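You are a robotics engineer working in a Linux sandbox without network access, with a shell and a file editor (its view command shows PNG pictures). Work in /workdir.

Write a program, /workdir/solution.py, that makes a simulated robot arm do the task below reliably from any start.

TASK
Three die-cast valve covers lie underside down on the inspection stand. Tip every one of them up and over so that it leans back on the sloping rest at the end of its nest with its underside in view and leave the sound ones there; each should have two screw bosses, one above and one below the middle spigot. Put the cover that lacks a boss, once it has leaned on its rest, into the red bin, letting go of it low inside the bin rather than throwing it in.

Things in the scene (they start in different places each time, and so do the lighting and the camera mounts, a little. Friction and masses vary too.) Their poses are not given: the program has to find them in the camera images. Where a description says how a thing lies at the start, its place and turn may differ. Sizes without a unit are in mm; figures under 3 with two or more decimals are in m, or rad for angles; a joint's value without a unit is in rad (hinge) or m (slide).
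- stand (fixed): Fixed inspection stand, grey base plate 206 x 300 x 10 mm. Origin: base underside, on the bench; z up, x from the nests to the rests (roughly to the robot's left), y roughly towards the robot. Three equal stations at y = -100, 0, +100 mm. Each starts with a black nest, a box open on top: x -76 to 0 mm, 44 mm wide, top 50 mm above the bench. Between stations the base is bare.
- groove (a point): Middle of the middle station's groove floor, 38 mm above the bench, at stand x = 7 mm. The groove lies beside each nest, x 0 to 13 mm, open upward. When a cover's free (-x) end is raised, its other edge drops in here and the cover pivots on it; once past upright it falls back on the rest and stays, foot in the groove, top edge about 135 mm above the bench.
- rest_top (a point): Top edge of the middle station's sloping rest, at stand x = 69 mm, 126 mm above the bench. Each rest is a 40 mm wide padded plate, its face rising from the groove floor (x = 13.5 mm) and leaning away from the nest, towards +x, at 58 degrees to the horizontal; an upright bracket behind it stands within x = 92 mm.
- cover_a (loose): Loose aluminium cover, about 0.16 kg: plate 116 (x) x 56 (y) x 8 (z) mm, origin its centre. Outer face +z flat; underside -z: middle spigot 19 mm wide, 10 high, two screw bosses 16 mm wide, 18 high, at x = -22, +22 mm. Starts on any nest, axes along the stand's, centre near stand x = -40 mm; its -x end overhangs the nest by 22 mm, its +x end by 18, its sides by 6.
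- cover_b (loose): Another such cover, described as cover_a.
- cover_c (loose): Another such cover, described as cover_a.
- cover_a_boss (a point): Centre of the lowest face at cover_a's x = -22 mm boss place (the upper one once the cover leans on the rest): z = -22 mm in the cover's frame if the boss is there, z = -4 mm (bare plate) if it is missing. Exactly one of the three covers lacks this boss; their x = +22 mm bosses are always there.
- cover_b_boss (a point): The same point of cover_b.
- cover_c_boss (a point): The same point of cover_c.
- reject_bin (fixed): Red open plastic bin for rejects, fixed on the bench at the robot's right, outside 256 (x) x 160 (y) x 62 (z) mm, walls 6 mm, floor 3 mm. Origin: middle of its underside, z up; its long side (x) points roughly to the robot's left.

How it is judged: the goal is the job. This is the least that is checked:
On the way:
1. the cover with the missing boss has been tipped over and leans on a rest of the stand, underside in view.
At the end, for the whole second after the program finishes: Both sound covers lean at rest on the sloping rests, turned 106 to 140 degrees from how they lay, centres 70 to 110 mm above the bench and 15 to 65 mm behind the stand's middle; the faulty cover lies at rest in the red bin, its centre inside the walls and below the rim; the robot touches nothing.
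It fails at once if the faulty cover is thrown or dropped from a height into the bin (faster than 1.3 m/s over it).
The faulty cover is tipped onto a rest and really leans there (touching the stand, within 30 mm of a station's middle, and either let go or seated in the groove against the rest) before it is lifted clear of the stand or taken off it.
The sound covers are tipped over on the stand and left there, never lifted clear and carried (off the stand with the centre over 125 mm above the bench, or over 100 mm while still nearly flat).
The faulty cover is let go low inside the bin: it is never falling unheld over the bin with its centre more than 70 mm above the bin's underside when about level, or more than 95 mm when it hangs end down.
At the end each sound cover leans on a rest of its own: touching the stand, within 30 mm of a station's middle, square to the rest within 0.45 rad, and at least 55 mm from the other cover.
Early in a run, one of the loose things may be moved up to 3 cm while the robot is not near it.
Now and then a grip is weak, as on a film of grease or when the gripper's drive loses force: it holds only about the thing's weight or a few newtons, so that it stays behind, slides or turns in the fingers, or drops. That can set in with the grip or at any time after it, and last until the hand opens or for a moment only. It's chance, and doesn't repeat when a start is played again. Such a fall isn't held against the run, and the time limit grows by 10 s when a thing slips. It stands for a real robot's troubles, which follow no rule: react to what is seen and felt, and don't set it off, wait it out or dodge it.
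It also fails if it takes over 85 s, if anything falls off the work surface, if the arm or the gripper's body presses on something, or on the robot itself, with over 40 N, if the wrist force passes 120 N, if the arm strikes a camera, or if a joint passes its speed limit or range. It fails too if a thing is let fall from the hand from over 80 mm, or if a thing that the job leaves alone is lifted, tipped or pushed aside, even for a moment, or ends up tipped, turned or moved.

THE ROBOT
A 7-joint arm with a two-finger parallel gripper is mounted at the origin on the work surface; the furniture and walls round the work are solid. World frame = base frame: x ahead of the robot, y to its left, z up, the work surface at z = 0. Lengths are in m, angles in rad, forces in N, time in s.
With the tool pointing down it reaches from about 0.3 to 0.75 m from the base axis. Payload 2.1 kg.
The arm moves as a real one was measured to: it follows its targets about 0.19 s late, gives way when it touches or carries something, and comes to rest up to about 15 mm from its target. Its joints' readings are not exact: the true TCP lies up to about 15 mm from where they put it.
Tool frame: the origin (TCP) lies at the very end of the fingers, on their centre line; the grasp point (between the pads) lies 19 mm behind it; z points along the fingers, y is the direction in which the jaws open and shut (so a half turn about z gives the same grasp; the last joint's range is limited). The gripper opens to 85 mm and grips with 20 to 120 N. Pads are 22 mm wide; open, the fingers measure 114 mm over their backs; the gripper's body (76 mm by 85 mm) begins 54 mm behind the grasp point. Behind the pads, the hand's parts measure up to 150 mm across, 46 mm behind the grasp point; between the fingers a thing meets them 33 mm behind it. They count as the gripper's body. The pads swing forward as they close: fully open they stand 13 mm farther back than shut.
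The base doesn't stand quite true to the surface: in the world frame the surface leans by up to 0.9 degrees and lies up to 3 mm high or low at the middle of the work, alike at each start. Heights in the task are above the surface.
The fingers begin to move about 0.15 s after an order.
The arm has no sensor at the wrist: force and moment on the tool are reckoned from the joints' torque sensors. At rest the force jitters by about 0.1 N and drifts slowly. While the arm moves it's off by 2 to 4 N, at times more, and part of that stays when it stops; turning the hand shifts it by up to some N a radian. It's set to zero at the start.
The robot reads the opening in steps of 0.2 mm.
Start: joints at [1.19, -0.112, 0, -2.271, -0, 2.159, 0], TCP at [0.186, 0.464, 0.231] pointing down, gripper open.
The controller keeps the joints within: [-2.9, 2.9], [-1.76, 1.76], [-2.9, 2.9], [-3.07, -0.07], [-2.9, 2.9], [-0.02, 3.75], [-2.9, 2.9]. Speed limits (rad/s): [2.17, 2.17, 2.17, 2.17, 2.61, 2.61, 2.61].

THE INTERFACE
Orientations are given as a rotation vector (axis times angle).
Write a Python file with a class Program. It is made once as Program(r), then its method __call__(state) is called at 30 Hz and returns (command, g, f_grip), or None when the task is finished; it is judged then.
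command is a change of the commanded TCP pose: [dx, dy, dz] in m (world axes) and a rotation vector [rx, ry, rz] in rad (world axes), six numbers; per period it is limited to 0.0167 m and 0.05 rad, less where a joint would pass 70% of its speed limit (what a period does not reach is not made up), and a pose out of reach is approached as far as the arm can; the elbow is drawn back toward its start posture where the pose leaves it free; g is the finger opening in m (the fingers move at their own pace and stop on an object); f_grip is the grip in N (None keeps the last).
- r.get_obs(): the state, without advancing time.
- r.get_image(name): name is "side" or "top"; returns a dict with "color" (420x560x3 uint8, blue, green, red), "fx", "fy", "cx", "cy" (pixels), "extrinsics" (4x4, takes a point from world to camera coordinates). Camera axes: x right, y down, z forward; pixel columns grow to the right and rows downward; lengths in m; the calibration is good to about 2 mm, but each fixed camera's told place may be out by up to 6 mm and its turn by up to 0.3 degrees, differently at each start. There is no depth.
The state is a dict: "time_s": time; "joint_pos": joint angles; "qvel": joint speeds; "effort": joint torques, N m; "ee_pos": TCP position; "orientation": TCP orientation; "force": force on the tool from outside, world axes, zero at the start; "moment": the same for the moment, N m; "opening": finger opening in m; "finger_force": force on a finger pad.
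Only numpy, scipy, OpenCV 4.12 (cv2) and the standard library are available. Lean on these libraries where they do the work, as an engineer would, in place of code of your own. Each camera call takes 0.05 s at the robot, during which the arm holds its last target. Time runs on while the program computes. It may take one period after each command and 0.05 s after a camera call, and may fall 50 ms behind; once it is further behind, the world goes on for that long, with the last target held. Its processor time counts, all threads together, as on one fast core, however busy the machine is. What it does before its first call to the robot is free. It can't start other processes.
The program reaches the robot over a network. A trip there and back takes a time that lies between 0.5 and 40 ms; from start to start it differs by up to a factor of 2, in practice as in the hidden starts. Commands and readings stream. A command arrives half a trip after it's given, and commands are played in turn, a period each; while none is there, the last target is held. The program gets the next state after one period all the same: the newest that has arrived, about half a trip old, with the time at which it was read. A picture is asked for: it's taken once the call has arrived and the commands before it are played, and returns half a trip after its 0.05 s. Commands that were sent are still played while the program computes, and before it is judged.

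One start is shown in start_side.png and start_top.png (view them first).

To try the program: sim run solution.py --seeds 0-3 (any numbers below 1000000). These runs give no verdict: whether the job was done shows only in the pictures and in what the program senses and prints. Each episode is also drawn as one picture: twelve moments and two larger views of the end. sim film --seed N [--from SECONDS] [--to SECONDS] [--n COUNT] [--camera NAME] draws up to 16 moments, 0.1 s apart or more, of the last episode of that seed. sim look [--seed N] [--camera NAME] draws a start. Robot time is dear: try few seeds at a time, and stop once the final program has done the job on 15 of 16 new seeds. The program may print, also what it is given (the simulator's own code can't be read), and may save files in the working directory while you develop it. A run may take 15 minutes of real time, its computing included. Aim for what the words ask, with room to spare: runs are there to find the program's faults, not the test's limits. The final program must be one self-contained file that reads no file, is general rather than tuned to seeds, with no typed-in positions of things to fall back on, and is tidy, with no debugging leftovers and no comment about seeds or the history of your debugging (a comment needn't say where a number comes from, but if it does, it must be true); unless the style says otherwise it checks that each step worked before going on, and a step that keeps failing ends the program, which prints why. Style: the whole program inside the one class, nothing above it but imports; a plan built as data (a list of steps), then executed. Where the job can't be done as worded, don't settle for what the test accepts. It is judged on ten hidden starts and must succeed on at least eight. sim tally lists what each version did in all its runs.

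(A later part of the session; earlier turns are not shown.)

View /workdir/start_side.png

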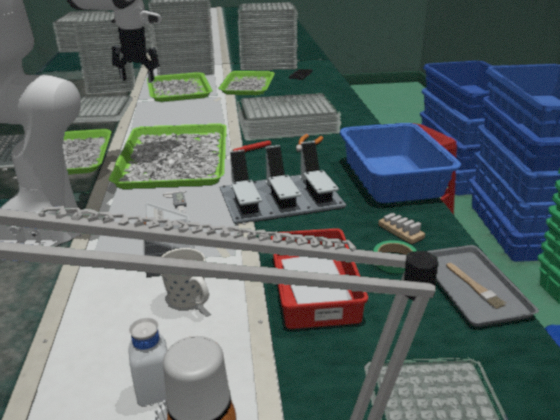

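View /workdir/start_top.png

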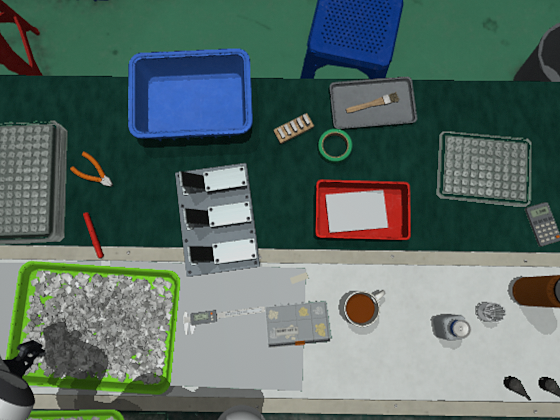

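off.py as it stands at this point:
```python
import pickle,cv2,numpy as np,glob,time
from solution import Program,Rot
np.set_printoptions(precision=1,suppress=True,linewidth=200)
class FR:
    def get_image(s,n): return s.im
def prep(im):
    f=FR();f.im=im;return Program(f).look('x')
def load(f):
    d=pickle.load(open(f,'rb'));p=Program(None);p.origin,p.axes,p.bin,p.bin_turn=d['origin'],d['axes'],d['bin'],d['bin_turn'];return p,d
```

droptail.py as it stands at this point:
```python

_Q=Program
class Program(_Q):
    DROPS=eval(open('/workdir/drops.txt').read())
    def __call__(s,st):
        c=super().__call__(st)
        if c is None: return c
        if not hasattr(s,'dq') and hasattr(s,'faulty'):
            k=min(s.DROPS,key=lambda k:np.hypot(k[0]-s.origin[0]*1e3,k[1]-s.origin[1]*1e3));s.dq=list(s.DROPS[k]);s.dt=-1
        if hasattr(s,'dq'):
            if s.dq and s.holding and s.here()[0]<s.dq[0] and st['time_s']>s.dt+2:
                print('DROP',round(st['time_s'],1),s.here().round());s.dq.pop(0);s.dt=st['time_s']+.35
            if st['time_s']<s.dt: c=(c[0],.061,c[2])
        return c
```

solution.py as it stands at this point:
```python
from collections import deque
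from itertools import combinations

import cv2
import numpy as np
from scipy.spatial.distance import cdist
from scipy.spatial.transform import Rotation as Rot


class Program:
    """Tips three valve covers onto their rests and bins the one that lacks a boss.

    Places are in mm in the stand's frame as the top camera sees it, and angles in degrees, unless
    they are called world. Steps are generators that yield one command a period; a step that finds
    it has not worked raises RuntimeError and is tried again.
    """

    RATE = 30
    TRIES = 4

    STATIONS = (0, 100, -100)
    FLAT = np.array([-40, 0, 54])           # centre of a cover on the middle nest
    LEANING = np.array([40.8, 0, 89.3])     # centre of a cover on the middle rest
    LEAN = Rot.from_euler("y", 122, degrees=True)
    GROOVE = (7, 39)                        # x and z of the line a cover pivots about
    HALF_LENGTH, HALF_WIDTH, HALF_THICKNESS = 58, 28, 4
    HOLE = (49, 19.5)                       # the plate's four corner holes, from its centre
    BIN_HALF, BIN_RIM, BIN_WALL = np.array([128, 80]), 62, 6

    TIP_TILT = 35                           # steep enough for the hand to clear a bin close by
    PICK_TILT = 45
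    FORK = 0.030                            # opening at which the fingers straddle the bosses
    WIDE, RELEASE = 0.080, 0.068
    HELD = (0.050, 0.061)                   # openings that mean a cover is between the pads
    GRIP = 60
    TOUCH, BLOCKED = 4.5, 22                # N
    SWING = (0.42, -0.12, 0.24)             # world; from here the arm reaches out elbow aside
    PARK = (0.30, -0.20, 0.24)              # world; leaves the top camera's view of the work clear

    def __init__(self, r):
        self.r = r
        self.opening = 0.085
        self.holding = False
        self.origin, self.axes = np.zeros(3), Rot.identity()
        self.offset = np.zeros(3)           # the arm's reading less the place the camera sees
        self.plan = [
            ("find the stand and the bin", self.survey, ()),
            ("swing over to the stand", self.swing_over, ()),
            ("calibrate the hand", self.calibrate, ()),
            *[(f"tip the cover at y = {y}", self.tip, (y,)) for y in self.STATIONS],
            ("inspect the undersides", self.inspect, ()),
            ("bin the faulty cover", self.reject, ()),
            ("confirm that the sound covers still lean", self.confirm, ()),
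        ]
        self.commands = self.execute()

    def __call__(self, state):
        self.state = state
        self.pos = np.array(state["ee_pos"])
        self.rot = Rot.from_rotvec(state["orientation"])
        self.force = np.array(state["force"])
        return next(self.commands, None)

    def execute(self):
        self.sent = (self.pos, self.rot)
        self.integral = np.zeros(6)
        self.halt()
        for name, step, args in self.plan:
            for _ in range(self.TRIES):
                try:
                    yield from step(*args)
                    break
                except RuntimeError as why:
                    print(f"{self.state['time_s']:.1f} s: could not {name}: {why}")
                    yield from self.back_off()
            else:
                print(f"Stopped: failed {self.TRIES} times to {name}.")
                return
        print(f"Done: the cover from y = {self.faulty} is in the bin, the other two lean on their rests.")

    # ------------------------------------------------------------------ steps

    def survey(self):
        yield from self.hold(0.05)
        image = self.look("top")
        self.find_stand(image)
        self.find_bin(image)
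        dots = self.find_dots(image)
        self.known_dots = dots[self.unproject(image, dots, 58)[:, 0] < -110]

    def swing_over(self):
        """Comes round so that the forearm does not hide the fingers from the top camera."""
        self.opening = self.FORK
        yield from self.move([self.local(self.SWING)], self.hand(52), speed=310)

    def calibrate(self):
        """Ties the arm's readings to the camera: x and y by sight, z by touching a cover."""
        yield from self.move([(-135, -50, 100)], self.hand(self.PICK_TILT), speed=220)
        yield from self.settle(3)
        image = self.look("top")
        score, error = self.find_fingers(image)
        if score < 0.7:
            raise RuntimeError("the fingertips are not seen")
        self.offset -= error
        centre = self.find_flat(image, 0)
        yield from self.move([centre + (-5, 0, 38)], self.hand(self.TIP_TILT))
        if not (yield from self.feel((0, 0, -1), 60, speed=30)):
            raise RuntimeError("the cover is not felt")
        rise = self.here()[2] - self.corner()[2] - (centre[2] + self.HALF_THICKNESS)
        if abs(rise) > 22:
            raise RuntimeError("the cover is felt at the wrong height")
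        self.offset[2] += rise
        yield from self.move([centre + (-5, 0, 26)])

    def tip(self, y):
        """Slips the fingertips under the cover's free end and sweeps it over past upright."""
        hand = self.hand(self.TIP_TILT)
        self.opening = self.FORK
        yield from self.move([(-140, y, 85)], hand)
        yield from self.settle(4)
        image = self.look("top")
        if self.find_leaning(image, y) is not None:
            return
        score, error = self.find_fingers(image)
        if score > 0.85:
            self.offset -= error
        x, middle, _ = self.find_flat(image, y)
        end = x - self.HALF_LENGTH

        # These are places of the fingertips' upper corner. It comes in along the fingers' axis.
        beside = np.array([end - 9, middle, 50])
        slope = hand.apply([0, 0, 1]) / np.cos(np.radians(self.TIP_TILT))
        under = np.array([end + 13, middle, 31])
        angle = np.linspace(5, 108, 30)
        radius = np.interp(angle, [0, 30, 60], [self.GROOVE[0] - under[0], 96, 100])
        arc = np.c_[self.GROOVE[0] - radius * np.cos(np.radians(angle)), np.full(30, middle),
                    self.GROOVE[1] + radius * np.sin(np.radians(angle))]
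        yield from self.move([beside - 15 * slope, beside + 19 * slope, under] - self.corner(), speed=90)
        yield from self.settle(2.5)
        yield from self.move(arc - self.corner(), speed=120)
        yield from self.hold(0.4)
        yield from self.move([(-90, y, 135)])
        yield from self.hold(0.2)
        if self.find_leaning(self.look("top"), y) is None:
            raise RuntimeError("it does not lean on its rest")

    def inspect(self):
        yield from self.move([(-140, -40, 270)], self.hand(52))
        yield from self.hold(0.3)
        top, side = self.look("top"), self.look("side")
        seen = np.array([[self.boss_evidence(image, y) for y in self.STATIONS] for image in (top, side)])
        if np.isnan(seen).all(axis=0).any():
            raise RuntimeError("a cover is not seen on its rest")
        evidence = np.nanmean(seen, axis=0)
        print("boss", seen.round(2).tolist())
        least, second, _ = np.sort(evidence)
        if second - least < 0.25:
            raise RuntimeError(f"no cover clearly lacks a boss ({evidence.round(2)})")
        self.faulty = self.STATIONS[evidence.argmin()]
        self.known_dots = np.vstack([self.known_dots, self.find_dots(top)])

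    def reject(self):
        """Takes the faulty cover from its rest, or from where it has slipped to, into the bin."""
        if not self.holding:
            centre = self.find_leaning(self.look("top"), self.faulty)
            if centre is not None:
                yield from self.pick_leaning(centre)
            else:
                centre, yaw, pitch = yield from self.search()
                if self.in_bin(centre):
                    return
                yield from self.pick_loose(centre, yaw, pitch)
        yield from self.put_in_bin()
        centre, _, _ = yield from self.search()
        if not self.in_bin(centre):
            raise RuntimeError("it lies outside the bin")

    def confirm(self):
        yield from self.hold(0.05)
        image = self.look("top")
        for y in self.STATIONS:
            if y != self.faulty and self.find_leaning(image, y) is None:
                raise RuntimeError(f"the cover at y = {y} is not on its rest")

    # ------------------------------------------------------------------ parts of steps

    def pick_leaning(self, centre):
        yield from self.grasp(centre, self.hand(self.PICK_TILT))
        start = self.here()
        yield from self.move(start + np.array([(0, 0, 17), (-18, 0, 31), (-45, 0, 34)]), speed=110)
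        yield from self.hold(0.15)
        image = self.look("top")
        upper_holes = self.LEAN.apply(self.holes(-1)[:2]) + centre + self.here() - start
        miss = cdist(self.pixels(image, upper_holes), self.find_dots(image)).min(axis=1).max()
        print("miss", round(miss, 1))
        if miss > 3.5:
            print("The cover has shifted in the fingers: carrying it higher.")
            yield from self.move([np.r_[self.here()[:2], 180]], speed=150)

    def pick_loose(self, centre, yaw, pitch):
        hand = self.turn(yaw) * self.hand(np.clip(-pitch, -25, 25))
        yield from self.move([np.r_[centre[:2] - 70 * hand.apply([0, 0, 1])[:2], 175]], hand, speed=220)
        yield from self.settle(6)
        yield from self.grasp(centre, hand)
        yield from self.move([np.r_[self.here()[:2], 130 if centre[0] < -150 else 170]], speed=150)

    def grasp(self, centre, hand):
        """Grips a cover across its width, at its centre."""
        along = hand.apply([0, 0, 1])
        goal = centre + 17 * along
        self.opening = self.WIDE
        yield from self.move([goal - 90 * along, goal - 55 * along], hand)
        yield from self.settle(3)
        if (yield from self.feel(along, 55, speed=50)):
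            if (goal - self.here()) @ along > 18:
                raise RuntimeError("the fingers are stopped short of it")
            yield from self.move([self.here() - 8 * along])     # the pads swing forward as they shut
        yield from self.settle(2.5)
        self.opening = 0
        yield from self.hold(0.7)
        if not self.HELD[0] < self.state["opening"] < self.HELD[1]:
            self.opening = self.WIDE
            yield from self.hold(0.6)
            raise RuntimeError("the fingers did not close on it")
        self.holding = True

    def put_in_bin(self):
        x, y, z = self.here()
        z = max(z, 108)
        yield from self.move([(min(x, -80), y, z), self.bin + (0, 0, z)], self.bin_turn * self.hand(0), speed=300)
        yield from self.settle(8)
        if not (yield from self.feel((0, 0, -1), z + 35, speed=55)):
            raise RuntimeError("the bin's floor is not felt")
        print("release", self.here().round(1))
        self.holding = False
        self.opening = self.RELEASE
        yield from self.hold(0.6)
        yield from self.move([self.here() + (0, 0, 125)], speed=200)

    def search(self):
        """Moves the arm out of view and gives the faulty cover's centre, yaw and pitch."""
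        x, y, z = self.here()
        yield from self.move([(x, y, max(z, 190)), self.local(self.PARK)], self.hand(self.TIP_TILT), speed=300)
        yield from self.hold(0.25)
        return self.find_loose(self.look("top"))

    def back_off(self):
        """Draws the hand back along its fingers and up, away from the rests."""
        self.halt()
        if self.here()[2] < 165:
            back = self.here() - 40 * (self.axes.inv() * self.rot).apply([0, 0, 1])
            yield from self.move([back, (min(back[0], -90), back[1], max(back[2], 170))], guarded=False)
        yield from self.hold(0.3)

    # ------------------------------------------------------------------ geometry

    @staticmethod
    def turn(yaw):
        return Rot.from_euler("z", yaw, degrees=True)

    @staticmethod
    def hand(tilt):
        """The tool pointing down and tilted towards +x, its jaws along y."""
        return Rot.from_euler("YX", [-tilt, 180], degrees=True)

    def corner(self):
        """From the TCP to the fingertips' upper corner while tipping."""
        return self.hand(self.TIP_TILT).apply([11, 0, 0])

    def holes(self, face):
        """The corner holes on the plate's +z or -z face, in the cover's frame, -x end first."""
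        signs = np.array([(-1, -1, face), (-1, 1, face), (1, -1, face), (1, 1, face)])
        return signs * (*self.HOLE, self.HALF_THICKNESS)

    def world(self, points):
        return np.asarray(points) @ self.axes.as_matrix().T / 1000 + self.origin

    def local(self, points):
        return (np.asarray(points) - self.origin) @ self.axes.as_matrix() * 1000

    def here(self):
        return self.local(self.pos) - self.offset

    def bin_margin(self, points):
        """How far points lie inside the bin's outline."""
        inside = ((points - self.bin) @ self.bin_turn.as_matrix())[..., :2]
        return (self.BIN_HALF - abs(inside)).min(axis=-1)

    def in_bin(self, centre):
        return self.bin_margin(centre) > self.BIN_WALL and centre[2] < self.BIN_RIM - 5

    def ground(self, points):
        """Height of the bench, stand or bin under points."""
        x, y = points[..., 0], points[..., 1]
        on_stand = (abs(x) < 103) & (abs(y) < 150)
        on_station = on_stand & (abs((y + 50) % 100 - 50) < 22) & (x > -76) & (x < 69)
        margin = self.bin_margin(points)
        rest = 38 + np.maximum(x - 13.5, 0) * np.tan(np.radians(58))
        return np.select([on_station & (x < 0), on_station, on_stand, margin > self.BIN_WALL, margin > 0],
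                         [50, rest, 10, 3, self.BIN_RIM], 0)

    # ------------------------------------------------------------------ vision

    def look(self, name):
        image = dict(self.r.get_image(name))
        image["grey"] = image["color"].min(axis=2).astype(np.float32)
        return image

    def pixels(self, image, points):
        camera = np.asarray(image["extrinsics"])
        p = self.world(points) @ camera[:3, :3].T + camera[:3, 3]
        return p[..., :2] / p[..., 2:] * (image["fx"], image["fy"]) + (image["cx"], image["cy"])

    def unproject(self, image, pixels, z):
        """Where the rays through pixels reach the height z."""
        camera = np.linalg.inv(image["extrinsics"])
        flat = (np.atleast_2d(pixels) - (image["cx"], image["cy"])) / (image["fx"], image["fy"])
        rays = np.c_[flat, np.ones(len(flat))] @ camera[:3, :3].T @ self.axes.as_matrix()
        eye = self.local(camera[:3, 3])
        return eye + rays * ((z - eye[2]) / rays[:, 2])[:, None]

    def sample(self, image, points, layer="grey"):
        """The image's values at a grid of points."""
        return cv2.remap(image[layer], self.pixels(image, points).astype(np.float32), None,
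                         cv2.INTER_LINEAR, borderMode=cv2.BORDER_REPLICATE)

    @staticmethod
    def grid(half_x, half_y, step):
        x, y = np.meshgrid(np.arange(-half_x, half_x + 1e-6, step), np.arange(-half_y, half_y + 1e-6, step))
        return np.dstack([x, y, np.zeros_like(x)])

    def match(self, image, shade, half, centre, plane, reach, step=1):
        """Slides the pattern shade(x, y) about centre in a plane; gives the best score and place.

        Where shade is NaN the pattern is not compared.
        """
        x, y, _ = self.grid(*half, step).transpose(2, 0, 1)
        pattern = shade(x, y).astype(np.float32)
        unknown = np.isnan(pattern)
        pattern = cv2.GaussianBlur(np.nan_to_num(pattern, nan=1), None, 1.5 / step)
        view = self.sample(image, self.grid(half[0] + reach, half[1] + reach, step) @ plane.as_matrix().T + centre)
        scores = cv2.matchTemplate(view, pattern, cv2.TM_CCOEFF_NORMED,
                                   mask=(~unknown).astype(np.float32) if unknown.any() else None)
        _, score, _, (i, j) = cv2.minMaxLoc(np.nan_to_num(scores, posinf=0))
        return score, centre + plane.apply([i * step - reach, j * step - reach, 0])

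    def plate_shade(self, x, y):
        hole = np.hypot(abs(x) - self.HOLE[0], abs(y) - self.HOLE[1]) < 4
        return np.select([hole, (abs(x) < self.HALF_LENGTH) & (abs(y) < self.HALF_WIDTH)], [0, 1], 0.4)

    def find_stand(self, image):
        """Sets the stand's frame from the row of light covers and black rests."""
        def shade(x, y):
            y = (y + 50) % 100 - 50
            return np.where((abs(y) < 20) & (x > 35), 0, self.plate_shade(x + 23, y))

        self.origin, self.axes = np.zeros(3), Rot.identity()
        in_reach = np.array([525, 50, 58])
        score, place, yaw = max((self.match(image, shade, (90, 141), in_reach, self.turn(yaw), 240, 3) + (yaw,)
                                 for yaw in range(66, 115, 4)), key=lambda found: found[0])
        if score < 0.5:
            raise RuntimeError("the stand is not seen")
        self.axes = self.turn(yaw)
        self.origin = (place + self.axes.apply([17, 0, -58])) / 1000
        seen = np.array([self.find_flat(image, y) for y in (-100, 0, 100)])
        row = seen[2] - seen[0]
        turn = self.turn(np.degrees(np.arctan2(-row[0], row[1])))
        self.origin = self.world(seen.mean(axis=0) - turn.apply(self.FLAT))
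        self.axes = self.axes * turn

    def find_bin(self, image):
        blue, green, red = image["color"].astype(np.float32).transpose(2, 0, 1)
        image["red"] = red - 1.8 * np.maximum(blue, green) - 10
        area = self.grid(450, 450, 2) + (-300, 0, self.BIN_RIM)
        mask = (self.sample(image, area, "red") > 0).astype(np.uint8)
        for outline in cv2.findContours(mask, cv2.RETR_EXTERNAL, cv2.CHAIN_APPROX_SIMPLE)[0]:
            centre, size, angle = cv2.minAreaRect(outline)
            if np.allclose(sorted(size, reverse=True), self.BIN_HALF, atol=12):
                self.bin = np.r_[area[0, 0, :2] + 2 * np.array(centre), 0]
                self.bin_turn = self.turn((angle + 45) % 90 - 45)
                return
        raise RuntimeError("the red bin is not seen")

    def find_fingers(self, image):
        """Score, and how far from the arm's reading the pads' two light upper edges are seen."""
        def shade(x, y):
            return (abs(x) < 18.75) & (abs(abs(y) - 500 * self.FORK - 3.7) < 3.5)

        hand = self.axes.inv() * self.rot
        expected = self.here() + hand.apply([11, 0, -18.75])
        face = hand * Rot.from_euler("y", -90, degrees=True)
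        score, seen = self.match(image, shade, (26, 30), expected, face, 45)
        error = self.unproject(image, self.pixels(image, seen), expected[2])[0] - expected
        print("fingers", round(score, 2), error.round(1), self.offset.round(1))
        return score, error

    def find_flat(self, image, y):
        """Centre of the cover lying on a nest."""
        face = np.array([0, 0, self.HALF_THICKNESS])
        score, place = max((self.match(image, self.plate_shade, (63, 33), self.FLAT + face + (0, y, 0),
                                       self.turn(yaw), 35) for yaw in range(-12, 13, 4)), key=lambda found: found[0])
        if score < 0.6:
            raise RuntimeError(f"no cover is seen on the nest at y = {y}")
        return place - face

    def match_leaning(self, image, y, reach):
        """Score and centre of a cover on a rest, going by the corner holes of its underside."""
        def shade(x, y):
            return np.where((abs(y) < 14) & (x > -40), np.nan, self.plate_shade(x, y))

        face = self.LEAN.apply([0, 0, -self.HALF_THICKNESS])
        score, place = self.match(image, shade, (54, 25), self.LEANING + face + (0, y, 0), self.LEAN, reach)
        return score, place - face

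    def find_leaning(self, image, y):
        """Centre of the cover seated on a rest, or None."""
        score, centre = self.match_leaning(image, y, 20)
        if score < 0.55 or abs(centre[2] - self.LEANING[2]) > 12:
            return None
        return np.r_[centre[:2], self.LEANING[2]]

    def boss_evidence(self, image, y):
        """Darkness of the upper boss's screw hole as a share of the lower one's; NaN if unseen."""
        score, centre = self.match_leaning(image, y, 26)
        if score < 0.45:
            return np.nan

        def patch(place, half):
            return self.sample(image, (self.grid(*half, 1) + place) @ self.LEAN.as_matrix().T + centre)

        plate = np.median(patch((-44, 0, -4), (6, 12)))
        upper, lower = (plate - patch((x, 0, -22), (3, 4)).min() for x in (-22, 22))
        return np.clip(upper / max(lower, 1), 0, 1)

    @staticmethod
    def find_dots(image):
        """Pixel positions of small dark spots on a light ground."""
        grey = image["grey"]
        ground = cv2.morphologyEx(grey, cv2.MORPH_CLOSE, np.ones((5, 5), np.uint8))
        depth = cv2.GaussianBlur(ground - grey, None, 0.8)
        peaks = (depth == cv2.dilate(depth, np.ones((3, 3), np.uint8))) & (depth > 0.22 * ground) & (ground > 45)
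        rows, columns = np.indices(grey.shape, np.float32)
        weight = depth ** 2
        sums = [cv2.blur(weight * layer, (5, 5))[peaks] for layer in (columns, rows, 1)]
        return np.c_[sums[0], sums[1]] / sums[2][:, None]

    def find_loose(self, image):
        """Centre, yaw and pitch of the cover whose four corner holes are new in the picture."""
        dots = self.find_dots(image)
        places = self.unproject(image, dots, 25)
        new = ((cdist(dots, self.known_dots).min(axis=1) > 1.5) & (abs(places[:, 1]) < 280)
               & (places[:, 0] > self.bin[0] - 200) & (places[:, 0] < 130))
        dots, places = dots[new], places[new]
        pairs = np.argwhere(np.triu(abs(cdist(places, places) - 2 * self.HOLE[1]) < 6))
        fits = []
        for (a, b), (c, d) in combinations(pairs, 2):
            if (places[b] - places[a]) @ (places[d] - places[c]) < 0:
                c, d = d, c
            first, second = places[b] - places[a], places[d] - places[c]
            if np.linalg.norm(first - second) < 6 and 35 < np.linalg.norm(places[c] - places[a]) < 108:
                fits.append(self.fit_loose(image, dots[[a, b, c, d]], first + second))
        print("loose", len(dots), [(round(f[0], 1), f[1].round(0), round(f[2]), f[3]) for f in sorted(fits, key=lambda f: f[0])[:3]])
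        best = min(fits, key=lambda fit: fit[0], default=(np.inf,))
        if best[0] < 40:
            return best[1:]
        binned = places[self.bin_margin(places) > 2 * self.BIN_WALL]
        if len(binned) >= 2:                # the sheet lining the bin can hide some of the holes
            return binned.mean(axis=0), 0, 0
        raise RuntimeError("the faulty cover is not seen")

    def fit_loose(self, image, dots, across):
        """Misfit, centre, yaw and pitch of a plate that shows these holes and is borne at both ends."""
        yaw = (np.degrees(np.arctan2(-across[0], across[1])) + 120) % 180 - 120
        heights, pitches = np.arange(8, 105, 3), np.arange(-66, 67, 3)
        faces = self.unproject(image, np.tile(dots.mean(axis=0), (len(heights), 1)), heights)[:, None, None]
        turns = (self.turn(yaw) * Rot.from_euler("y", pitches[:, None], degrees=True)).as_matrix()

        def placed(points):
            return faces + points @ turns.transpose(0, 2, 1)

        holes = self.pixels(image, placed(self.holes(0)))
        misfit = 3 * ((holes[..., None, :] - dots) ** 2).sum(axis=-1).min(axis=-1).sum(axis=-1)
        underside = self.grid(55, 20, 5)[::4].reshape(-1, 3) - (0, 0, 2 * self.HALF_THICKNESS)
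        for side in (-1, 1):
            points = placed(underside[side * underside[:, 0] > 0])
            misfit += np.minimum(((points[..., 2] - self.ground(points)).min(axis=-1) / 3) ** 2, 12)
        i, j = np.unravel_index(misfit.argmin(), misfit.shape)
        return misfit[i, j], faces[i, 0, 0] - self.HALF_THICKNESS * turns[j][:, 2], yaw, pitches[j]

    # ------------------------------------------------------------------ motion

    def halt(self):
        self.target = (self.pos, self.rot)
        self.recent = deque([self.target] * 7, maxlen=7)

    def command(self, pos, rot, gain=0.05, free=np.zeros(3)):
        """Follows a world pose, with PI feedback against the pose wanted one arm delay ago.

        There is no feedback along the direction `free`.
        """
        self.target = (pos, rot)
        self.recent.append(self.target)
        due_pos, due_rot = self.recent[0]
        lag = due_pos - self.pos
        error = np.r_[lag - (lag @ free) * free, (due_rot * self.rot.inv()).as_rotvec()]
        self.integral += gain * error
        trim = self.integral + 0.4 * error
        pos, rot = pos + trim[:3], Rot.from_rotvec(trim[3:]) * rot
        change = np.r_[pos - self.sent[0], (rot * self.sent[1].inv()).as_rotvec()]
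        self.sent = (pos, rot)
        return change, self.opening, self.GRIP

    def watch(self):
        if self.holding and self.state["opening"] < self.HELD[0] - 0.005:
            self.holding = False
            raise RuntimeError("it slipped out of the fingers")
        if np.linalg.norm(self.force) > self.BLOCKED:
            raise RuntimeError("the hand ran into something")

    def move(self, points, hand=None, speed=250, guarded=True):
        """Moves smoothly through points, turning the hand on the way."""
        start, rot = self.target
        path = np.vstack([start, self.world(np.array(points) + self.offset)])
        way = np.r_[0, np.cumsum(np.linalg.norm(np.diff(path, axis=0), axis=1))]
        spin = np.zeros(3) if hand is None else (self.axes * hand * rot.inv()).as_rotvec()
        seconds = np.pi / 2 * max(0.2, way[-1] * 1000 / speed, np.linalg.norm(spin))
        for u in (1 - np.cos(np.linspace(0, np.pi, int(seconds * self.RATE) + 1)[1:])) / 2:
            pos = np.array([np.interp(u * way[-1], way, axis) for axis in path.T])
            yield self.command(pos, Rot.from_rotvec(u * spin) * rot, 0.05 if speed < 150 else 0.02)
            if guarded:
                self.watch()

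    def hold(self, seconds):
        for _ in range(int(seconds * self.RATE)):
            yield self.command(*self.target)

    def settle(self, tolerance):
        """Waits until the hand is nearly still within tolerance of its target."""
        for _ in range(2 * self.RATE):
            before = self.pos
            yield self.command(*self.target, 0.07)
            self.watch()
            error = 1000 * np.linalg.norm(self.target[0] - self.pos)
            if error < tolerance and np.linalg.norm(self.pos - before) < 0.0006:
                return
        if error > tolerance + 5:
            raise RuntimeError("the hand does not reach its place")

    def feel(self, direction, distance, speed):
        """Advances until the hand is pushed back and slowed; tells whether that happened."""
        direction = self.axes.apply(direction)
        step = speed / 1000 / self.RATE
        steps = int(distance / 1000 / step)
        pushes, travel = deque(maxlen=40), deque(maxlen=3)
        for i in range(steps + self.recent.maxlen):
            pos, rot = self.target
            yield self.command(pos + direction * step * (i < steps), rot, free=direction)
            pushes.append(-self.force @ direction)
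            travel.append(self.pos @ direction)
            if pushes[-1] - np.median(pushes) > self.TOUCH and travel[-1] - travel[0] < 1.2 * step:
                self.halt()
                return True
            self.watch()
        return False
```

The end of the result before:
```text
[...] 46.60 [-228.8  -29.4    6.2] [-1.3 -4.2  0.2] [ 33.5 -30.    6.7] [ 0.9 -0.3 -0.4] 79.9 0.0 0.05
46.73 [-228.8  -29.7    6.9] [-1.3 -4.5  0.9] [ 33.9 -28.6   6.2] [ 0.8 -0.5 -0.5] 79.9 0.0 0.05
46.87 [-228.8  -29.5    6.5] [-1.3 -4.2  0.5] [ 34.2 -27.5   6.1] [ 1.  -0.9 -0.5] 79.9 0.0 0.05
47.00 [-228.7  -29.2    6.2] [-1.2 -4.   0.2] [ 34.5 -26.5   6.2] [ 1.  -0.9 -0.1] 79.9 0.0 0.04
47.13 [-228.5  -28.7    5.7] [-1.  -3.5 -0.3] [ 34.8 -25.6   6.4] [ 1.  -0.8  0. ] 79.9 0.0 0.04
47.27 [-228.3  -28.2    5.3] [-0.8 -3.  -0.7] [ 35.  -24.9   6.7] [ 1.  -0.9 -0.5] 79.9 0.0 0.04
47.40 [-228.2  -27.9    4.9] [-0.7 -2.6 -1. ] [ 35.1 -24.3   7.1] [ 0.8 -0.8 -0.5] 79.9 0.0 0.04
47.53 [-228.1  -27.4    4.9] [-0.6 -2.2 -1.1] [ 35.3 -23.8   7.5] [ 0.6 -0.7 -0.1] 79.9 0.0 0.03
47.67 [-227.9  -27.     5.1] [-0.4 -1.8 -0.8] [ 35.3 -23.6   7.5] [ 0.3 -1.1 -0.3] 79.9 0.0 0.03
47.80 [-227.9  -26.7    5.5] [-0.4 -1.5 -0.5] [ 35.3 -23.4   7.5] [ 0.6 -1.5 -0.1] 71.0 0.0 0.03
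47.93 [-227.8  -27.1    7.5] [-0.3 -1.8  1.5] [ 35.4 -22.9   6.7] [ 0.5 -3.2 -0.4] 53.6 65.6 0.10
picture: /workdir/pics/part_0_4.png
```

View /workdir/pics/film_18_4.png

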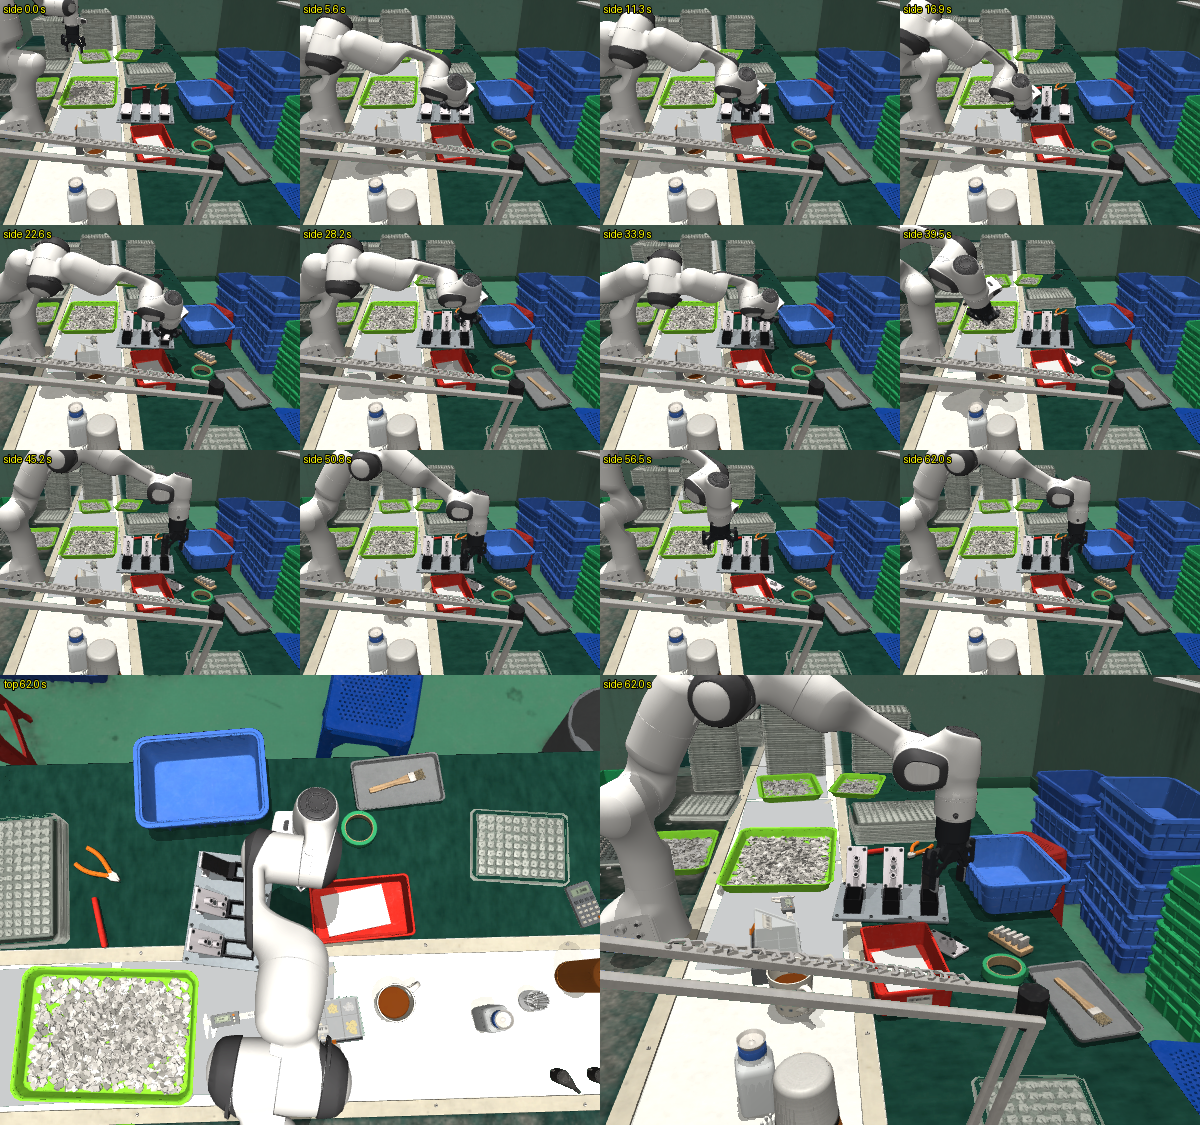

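```bash
cd /workdir; python3 - <<'E'
s=open('solution.py').read()
def rep(a,b):
    global s
    assert s.count(a)==1,a
    s=s.replace(a,b)
def between(a,b,new):
    global s
    i=s.index(a);j=s.index(b,i) if b else len(s);s=s[:i]+new+s[j:]
rep('from itertools import combinations','from itertools import combinations, product')
rep('WIDE, RELEASE = 0.080, 0.068','WIDE, NARROW = 0.080, 0.068')
rep('self.opening = self.RELEASE','self.opening = self.NARROW')
rep('TOUCH, BLOCKED = 4.5, 22 ','TOUCH, BLOCKED = 5.5, 25 ')
rep("    GRIP = 60\n","    DEPTH = 17                              # how far the TCP reaches past a gripped plate's middle\n    GRIP = 60\n")
rep("self.grasp(centre, self.hand(self.PICK_TILT))","self.grasp(centre, self.hand(self.PICK_TILT), self.WIDE)")
between('    def pick_loose','        yield from self.settle(3)\n        if (yield from self.feel(along','''    def pick_loose(self, centre, yaw, pitch):
        place, hand, self.opening = self.choose_grasp(centre, yaw, pitch)
        yield from self.move([np.r_[place[:2] - 70 * hand.apply([0, 0, 1])[:2], 175]], hand, speed=220)
        yield from self.settle(6)
        yield from self.grasp(place, hand, self.opening)
        yield from self.move([np.r_[self.here()[:2], 130 if centre[0] < -150 else 170]], speed=150)

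    def grasp(self, place, hand, opening):
        """Grips a cover across its width at a place on its centre line."""
        along = hand.apply([0, 0, 1])
        goal = place + self.DEPTH * along
        self.opening = opening
        yield from self.move([goal - 90 * along, goal - 55 * along], hand)
''')
rep('''            yield from self.move([self.here() - 8 * along])     # the pads swing forward as they shut
        yield from self.settle(2.5)
''','''            swing = np.interp(opening, (self.NARROW, self.WIDE), (4, 8))    # of the pads, as they shut
            yield from self.move([self.here() - swing * along])
            yield from self.settle(2.5)
''')
rep('''            self.opening = self.WIDE
            yield from self.hold(0.6)''','''            self.opening = opening
            yield from self.hold(0.6)''')
between("        if not (yield from self.feel((0, 0, -1), z + 35","        self.holding = False\n        self.opening = self.NARROW",'''        while True:                         # a touch well above the floor counts only if it repeats
            if not (yield from self.feel((0, 0, -1), z + 35, speed=50)):
                raise RuntimeError("the bin's floor is not felt")
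            before, z = z, self.here()[2]
            if z < 25 or before - z < 6:
                break
        print("release", self.here().round(1))
''')
rep('''    # ------------------------------------------------------------------ vision
''','''    def choose_grasp(self, centre, yaw, pitch):
        """Place, hand and opening for a loose cover that keep the hand clear of stand and bin."""
        lengthwise = (self.turn(yaw) * Rot.from_euler("y", pitch, degrees=True)).apply([1, 0, 0])
        x, y, _ = self.grid(42, 78, 3).reshape(-1, 3).T
        options = []
        for shift, lean, opening in product(range(-45, 46, 15), (0, -20, 20), (self.WIDE, self.NARROW)):
            place = centre + shift * lengthwise
            hand = self.turn(yaw) * self.hand(np.clip(-pitch, -25, 25) + lean)
            # How far behind the TCP the hand's outline lies, widened by a few mm all round.
            outside = abs(y) - 500 * opening
            finger = np.interp(outside, (14, 18, 36, 38), (10, 45, 62, 200))
            behind = np.select([(abs(x) < 15) & (outside > -3), (abs(x) < 23) & (outside > -3), abs(y) < 47],
                               [finger, np.maximum(finger, 45), 73], 200)
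            outline = place + hand.apply(np.c_[x, y, self.DEPTH - behind])
            hits = np.sum(self.ground(outline) > np.maximum(outline[:, 2], place[2]))
            cost = hits + abs(shift) / 45 + abs(lean) / 15 + (opening != self.WIDE)
            options.append((cost, place, hand, opening))
        print("grasp", [(round(o[0], 1), o[1].round(), o[2].apply([0, 0, 1]).round(2), o[3]) for o in sorted(options, key=lambda o: o[0])[:1]])
        return min(options, key=lambda option: option[0])[1:]

    # ------------------------------------------------------------------ vision
''')
between('    def match_leaning','    def find_leaning','''    def match_holes(self, image, centre, plane, reach):
        """Score and centre of a cover lying in a plane, going by the corner holes of its upper face."""
        def shade(x, y):
            return np.where(abs(y) < 14, np.nan, self.plate_shade(x, y))

        normal = plane.apply([0, 0, 1])
        face = normal * np.sign(normal[2]) * self.HALF_THICKNESS
        score, place = self.match(image, shade, (54, 25), centre + face, plane, reach)
        return score, place - face

''')
rep("self.match_leaning(image, y, 20)","self.match_holes(image, self.LEANING + (0, y, 0), self.LEAN, 20)")
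rep("self.match_leaning(image, y, 26)","self.match_holes(image, self.LEANING + (0, y, 0), self.LEAN, 26)")
rep('''        best = min(fits, key=lambda fit: fit[0], default=(np.inf,))
        if best[0] < 40:
            return best[1:]
''','''        for misfit, centre, yaw, pitch in sorted(fits, key=lambda fit: fit[0]):
            plane = self.turn(yaw) * Rot.from_euler("y", pitch, degrees=True)
            if misfit < 30 and self.match_holes(image, centre, plane, 3)[0] > 0.6:
                return centre, yaw, pitch
''')
between('    def feel',None,'''    def feel(self, direction, distance, speed):
        """Advances until the hand is pushed back and slowed; tells whether that happened."""
        direction = self.axes.apply(direction)
        step = speed / 1000 / self.RATE
        steps = int(distance / 1000 / step)
        pushes, travel = deque(maxlen=60), deque(maxlen=3)
        for i in range(steps + 2 * self.RATE):
            pos, rot = self.target
            if i < steps:
                yield self.command(pos + direction * step, rot, free=direction)
            elif (pos - self.pos) @ direction > 0.002:
                yield self.command(pos, rot, 0.07)
            else:
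                return False
            pushes.append(-self.force @ direction)
            travel.append(self.pos @ direction)
            slowed = travel[-1] - travel[0] < 1.2 * step
            if pushes[-1] - np.median(pushes) > (self.TOUCH if slowed else 2 * self.TOUCH):
                break
            self.watch()
        self.halt()
        return True
''')
open('solution.py','w').write(s)
E
cat > t3.py <<'E'
from off import *
for f in sorted(glob.glob('d/r*.pkl')):
    p,d=load(f);ims=[(m[0],prep(m[1])) for m in d['ims']];print(f)
    k=[i for i,m in enumerate(ims) if m[0]=='side'][0]
    for n,im in ims: print(n,[round(p.match_holes(im,p.LEANING+(0,y,0),p.LEAN,20)[0],2) for y in p.STATIONS],end=' ')
    print([[round(float(p.boss_evidence(ims[i][1],y)),2) for y in p.STATIONS] for i in(k-1,k)])
    dots=p.find_dots(ims[0][1]);p.known_dots=np.vstack([dots[p.unproject(ims[0][1],dots,58)[:,0]<-110],p.find_dots(ims[k-1][1])])
    mh=p.match_holes
    def w(*a):
        r=mh(*a);print('  ncc',round(r[0],2));return r
    p.match_holes=w
    for n,im in ims[k+4:k+5]:
        t=time.time();r=p.find_loose(im);p.choose_grasp(*r);print(r,time.time()-t)
E
python3 t3.py
```

```text
d/r5435_552.pkl
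top [0.07, 0.06, 0.16] top [0.07, 0.06, 0.16] top [0.07, 0.06, 0.16] top [0.77, 0.06, 0.16] top [0.77, 0.06, 0.16] top [0.77, 0.92, 0.16] top [0.77, 0.92, 0.16] top [0.77, 0.92, 0.92] top [0.77, 0.92, 0.92] side [0.82, 0.88, 0.87] top [0.77, 0.92, 0.92] top [0.16, 0.92, 0.92] top [0.06, 0.91, 0.91] top [0.06, 0.91, 0.91] top [0.06, 0.91, 0.91] top [0.06, 0.91, 0.91] [[0.03, 1.0, 1.0], [0.02, 1.0, 1.0]]
loose 39 [(np.float64(0.2), array([-147.,   -8.,   10.]), 0, np.int64(-6)), (np.float64(33.0), array([-414.,  193.,   51.]), -46, np.int64(66)), (np.float64(909.2), array([-301.,  229.,    6.]), -43, np.int64(-66))]
  ncc 0.97
grasp [(np.float64(0.0), array([-147.,   -8.,   10.]), array([ 0.1, -0. , -1. ]), 0.08)]
(array([-146.5,   -7.7,   10. ]), np.float64(-0.3898190252649272), np.int64(-6)) 0.14729523658752441
d/r5549_703.pkl
top [0.06, 0.03, 0.15] top [0.06, 0.03, 0.15] top [0.06, 0.03, 0.15] top [0.93, 0.03, 0.15] top [0.93, 0.03, 0.15] top [0.93, 0.95, 0.15] top [0.93, 0.95, 0.15] top [0.93, 0.95, 0.94] top [0.93, 0.95, 0.94] side [0.88, 0.88, 0.89] top [0.93, 0.95, 0.94] top [0.93, 0.95, 0.14] top [0.93, 0.95, 0.13] top [0.93, 0.95, 0.14] top [0.93, 0.95, 0.13] top [0.93, 0.95, 0.13] [[1.0, 0.97, 0.0], [1.0, 0.96, 0.01]]
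loose 41 [(np.float64(0.3), array([ -46., -106.,   55.]), -1, np.int64(0)), (np.float64(21.7), array([-384.,  209.,    7.]), -107, np.int64(6)), (np.float64(550.8), array([-406.,  181.,  101.]), -30, np.int64(36))]
  ncc 0.98
grasp [(np.float64(0.0), array([ -46., -106.,   55.]), array([-0., -0., -1.]), 0.08)]
(array([ -46.1, -105.8,   55. ]), np.float64(-0.730086480757322), np.int64(0)) 0.12172484397888184
d/r5566_1598.pkl
top [0.08, 0.06, 0.18] top [0.09, 0.06, 0.17] top [0.09, 0.06, 0.18] top [0.82, 0.06, 0.18] top [0.82, 0.06, 0.18] top [0.82, 0.82, 0.18] top [0.82, 0.82, 0.17] top [0.82, 0.83, 0.8] top [0.82, 0.83, 0.8] side [0.8, 0.81, 0.79] top [0.82, 0.83, 0.8] top [0.83, 0.83, 0.15] top [0.82, 0.83, 0.25] top [0.82, 0.83, 0.24] top [0.82, 0.83, 0.25] top [0.82, 0.83, 0.25] [[0.95, 0.92, 0.14], [1.0, 0.89, 0.03]]
loose 23 [(np.float64(0.1), array([-228.,  -28.,    4.]), 2, np.int64(0))]
  ncc 0.98
grasp [(np.float64(0.0), array([-228.,  -28.,    4.]), array([ 0., -0., -1.]), 0.08)]
(array([-228.2,  -27.6,    4. ]), np.float64(1.8787141036923032), np.int64(0)) 0.06777739524841309
d/r5717_972.pkl
top [0.07, 0.07, 0.17] top [0.07, 0.07, 0.17] top [0.07, 0.07, 0.17] top [0.96, 0.07, 0.17] top [0.96, 0.07, 0.17] top [0.96, 0.95, 0.17] top [0.96, 0.95, 0.17] top [0.96, 0.95, 0.95] top [0.96, 0.95, 0.95] side [0.89, 0.87, 0.89] top [0.96, 0.94, 0.96] top [0.96, 0.94, 0.15] top [0.96, 0.94, 0.16] top [0.96, 0.94, 0.16] top [0.96, 0.94, 0.16] top [0.96, 0.94, 0.16] top [0.96, 0.94, 0.16] top [0.96, 0.94, 0.16] [[1.0, 1.0, 0.05], [1.0, 0.87, 0.0]]
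loose 29 [(np.float64(0.3), array([-196., -130.,    4.]), 45, np.int64(0)), (np.float64(882.4), array([-381.,  200.,    6.]), -39, np.int64(-66))]
  ncc 0.97
grasp [(np.float64(2.3), array([-228., -162.,    4.]), array([ 0.2,  0.2, -0.9]), 0.08)]
(array([-196.5, -130.4,    4. ]), np.float64(45.30945340295713), np.int64(0)) 0.13845324516296387
```

```bash
cd /workdir; sed -i 's/if score < 0.55 or abs/if score < 0.5 or abs/' solution.py
sed -i "s/s.here()\[0\]<s.dq\[0\] and/s.here()[0]<s.dq[0][0] and/; s/s.dq.pop(0);s.dt=st\['time_s'\]+.35/s.dt=st['time_s']+s.dq.pop(0)[1]/" droptail.py
echo "{(557,160):[(-280,.35)],(555,70):[(45,.2)],(544,55):[(-200,.35)],(572,97):[(-90,.35)],(570,133):[(60,1.3),(35,.35)],(569,66):[(60,.5)]}" > drops.txt
mv d/r*.pkl d/old; cat solution.py devtail.py droptail.py > devd.py; sim run devd.py --seeds 0,3,4,5 | grep -v fingers\ 0
```

```text
seed 0: ran (51.23 s, 0.35 s of it while the program computed)
  peaks (forces smoothed over 0.04 s; joint_speed as a share of its limit): {'wrist_N': 13.29, 'joint_speed': 0.6}
  printed:
    boss [[0.9399999976158142, 0.0, 1.0], [1.0, 0.019999999552965164, 0.9700000286102295]]
    DROP 34.2 [51. 99. 77.]
    35.0 s: could not bin the faulty cover: it slipped out of the fingers
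    miss 0.7
    release [-408.4  -43.4    1.2]
    loose 35 [(np.float64(568.7), array([-470.,  215.,    6.]), 49, np.int64(-66))]
    Done: the cover from y = 100 is in the bin, the other two lean on their rests.
    r5691_657 yaw 80.2 q2min -1.12 q4 -2.95 -1.65
seed 3: ran (41.41 s, 0.37 s of it while the program computed)
  peaks (forces smoothed over 0.04 s; joint_speed as a share of its limit): {'wrist_N': 8.15, 'joint_speed': 0.56}
  printed:
    boss [[0.029999999329447746, 1.0, 0.9200000166893005], [0.03999999910593033, 1.0, 1.0]]
    miss 1.1
    DROP 36.5 [-200.  -15.  111.]
    37.1 s: could not bin the faulty cover: it slipped out of the fingers
    loose 30 []
    Done: the cover from y = 0 is in the bin, the other two lean on their rests.
    r5435_552 yaw 91.8 q2min -1.19 q4 -2.90 -1.51
seed 4: ran (61.63 s, 0.57 s of it while the program computed)
  peaks (forces smoothed over 0.04 s; joint_speed as a share of its limit): {'wrist_N': 6.67, 'joint_speed': 0.73}
  printed:
    boss [[0.9599999785423279, 1.0, 0.03999999910593033], [0.9700000286102295, 0.9200000166893005, 0.009999999776482582]]
    miss 0.7
    DROP 36.1 [ -91. -106.  109.]
    36.8 s: could not bin the faulty cover: it slipped out of the fingers
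    loose 32 [(np.float64(0.4), array([-197., -130.,    4.]), 46, np.int64(0)), (np.float64(880.4), array([-381.,  200.,    6.]), -39, np.int64(-66))]
    grasp [(np.float64(2.3), array([-229., -162.,    4.]), array([ 0.24,  0.24, -0.94]), 0.08)]
    44.4 s: could not bin the faulty cover: the hand does not reach its place
    loose 38 [(np.float64(0.4), array([-197., -130.,    4.]), 46, np.int64(0))]
    grasp [(np.float64(2.3), array([-229., -162.,    4.]), array([ 0.24,  0.24, -0.94]), 0.08)]
    52.1 s: could not bin the faulty cover: the hand does not reach its place
    loose 45 [(np.float64(0.4), array([-197., -130.,    4.]), 46, np.int64(0)), (np.float64(85.7), array([-389.,  260.,    6.]), -30, np.int64(66)), (np.float64(115.0), array([-388.,  261.,    6.]), -29, np.int64(66))]
    grasp [(np.float64(2.3), array([-229., -162.,    4.]), array([ 0.24,  0.24, -0.94]), 0.08)]
    60.0 s: could not bin the faulty cover: the hand does not reach its place
    Stopped: failed 4 times to bin the faulty cover.
    r5717_972 yaw 81.4 q2min -1.27 q4 -2.94 -0.08
seed 5: ran (64.65 s, 0.28 s of it while the program computed)
  peaks (forces smoothed over 0.04 s; joint_speed as a share of its limit): {'wrist_N': 13.89, 'joint_speed': 0.51}
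  printed:
    boss [[1.0, 0.05999999865889549, 1.0], [1.0, 0.029999999329447746, 0.9300000071525574]]
    DROP 34.4 [52. 96. 77.]
    miss 11.1
    The cover has shifted in the fingers: carrying it higher.
    36.0 s: could not bin the faulty cover: it slipped out of the fingers
    DROP 41.5 [ 32.  84. 111.]
    miss 7.2
    The cover has shifted in the fingers: carrying it higher.
    42.2 s: could not bin the faulty cover: it slipped out of the fingers
    loose 35 [(np.float64(0.3), array([-46.,  87.,  55.]), 0, np.int64(0)), (np.float64(32.4), array([-78.,  99.,  96.]), 3, np.int64(54)), (np.float64(51.6), array([-16.,  94.,  45.]), 3, np.int64(-66))]
    grasp [(np.float64(0.0), array([-46.,  87.,  55.]), array([ 0., -0., -1.]), 0.08)]
    release [-452.1  -68.7    7.4]
    loose 38 [(np.float64(975.0), array([-562.,  173.,    6.]), -91, np.int64(66)), (np.float64(981.9), array([-563.,  175.,    6.]), -87, np.int64(63))]
    Done: the cover from y = 100 is in the bin, the other two lean on their rests.
    r5698_1327 yaw 86.0 q2min -1.14 q4 -2.92 -1.48
seed 0 drawn, picture: /workdir/pics/film_22_0.png
seed 3 drawn, picture: /workdir/pics/film_22_3.png
seed 4 drawn, picture: /workdir/pics/film_22_4.png
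seed 5 drawn, picture: /workdir/pics/film_22_5.png
4 run
```

```bash
cd /workdir; python3 - <<'E'
s=open('solution.py').read()
def rep(a,b):
    global s
    assert s.count(a)==1,a
    s=s.replace(a,b)
rep('''            cost = hits + abs(shift) / 45''','''            wrist = self.world(place + hand.apply([0, 0, -self.HAND_LENGTH]))
            stretch = 300 * max(0, np.hypot(*wrist[:2]) - self.WRIST_REACH)
            cost = hits + stretch + abs(shift) / 45''')
rep('''    GRIP = 60\n''','''    HAND_LENGTH = 280                       # from the wrist to the TCP
    WRIST_REACH = 0.73                      # world
    GRIP = 60\n''')
rep("that keep the hand clear of stand and bin","that are in reach and clear of stand and bin")
open('solution.py','w').write(s)
E
python3 - <<'E'
from off import *
p,d=load('d/r5717_972.pkl');p.choose_grasp(np.array([-197,-130,4.]),46,0)
o=[]
for f in sorted(glob.glob('d/r*.pkl')):
  p,d=load(f);im=[m for m in d['ims'] if m[0]=='top'][-1][1];o.append(cv2.resize(im['color'][120:300,140:450],None,fx=2.5,fy=2.5,interpolation=cv2.INTER_CUBIC))
cv2.imwrite('z.png',cv2.vconcat([cv2.hconcat(o[:2]),cv2.hconcat(o[2:])]))
E
```

View /workdir/z.png

```text
grasp [(np.float64(6.0), array([-228., -162.,    4.]), array([ 0., -0., -1.]), 0.068)]
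```

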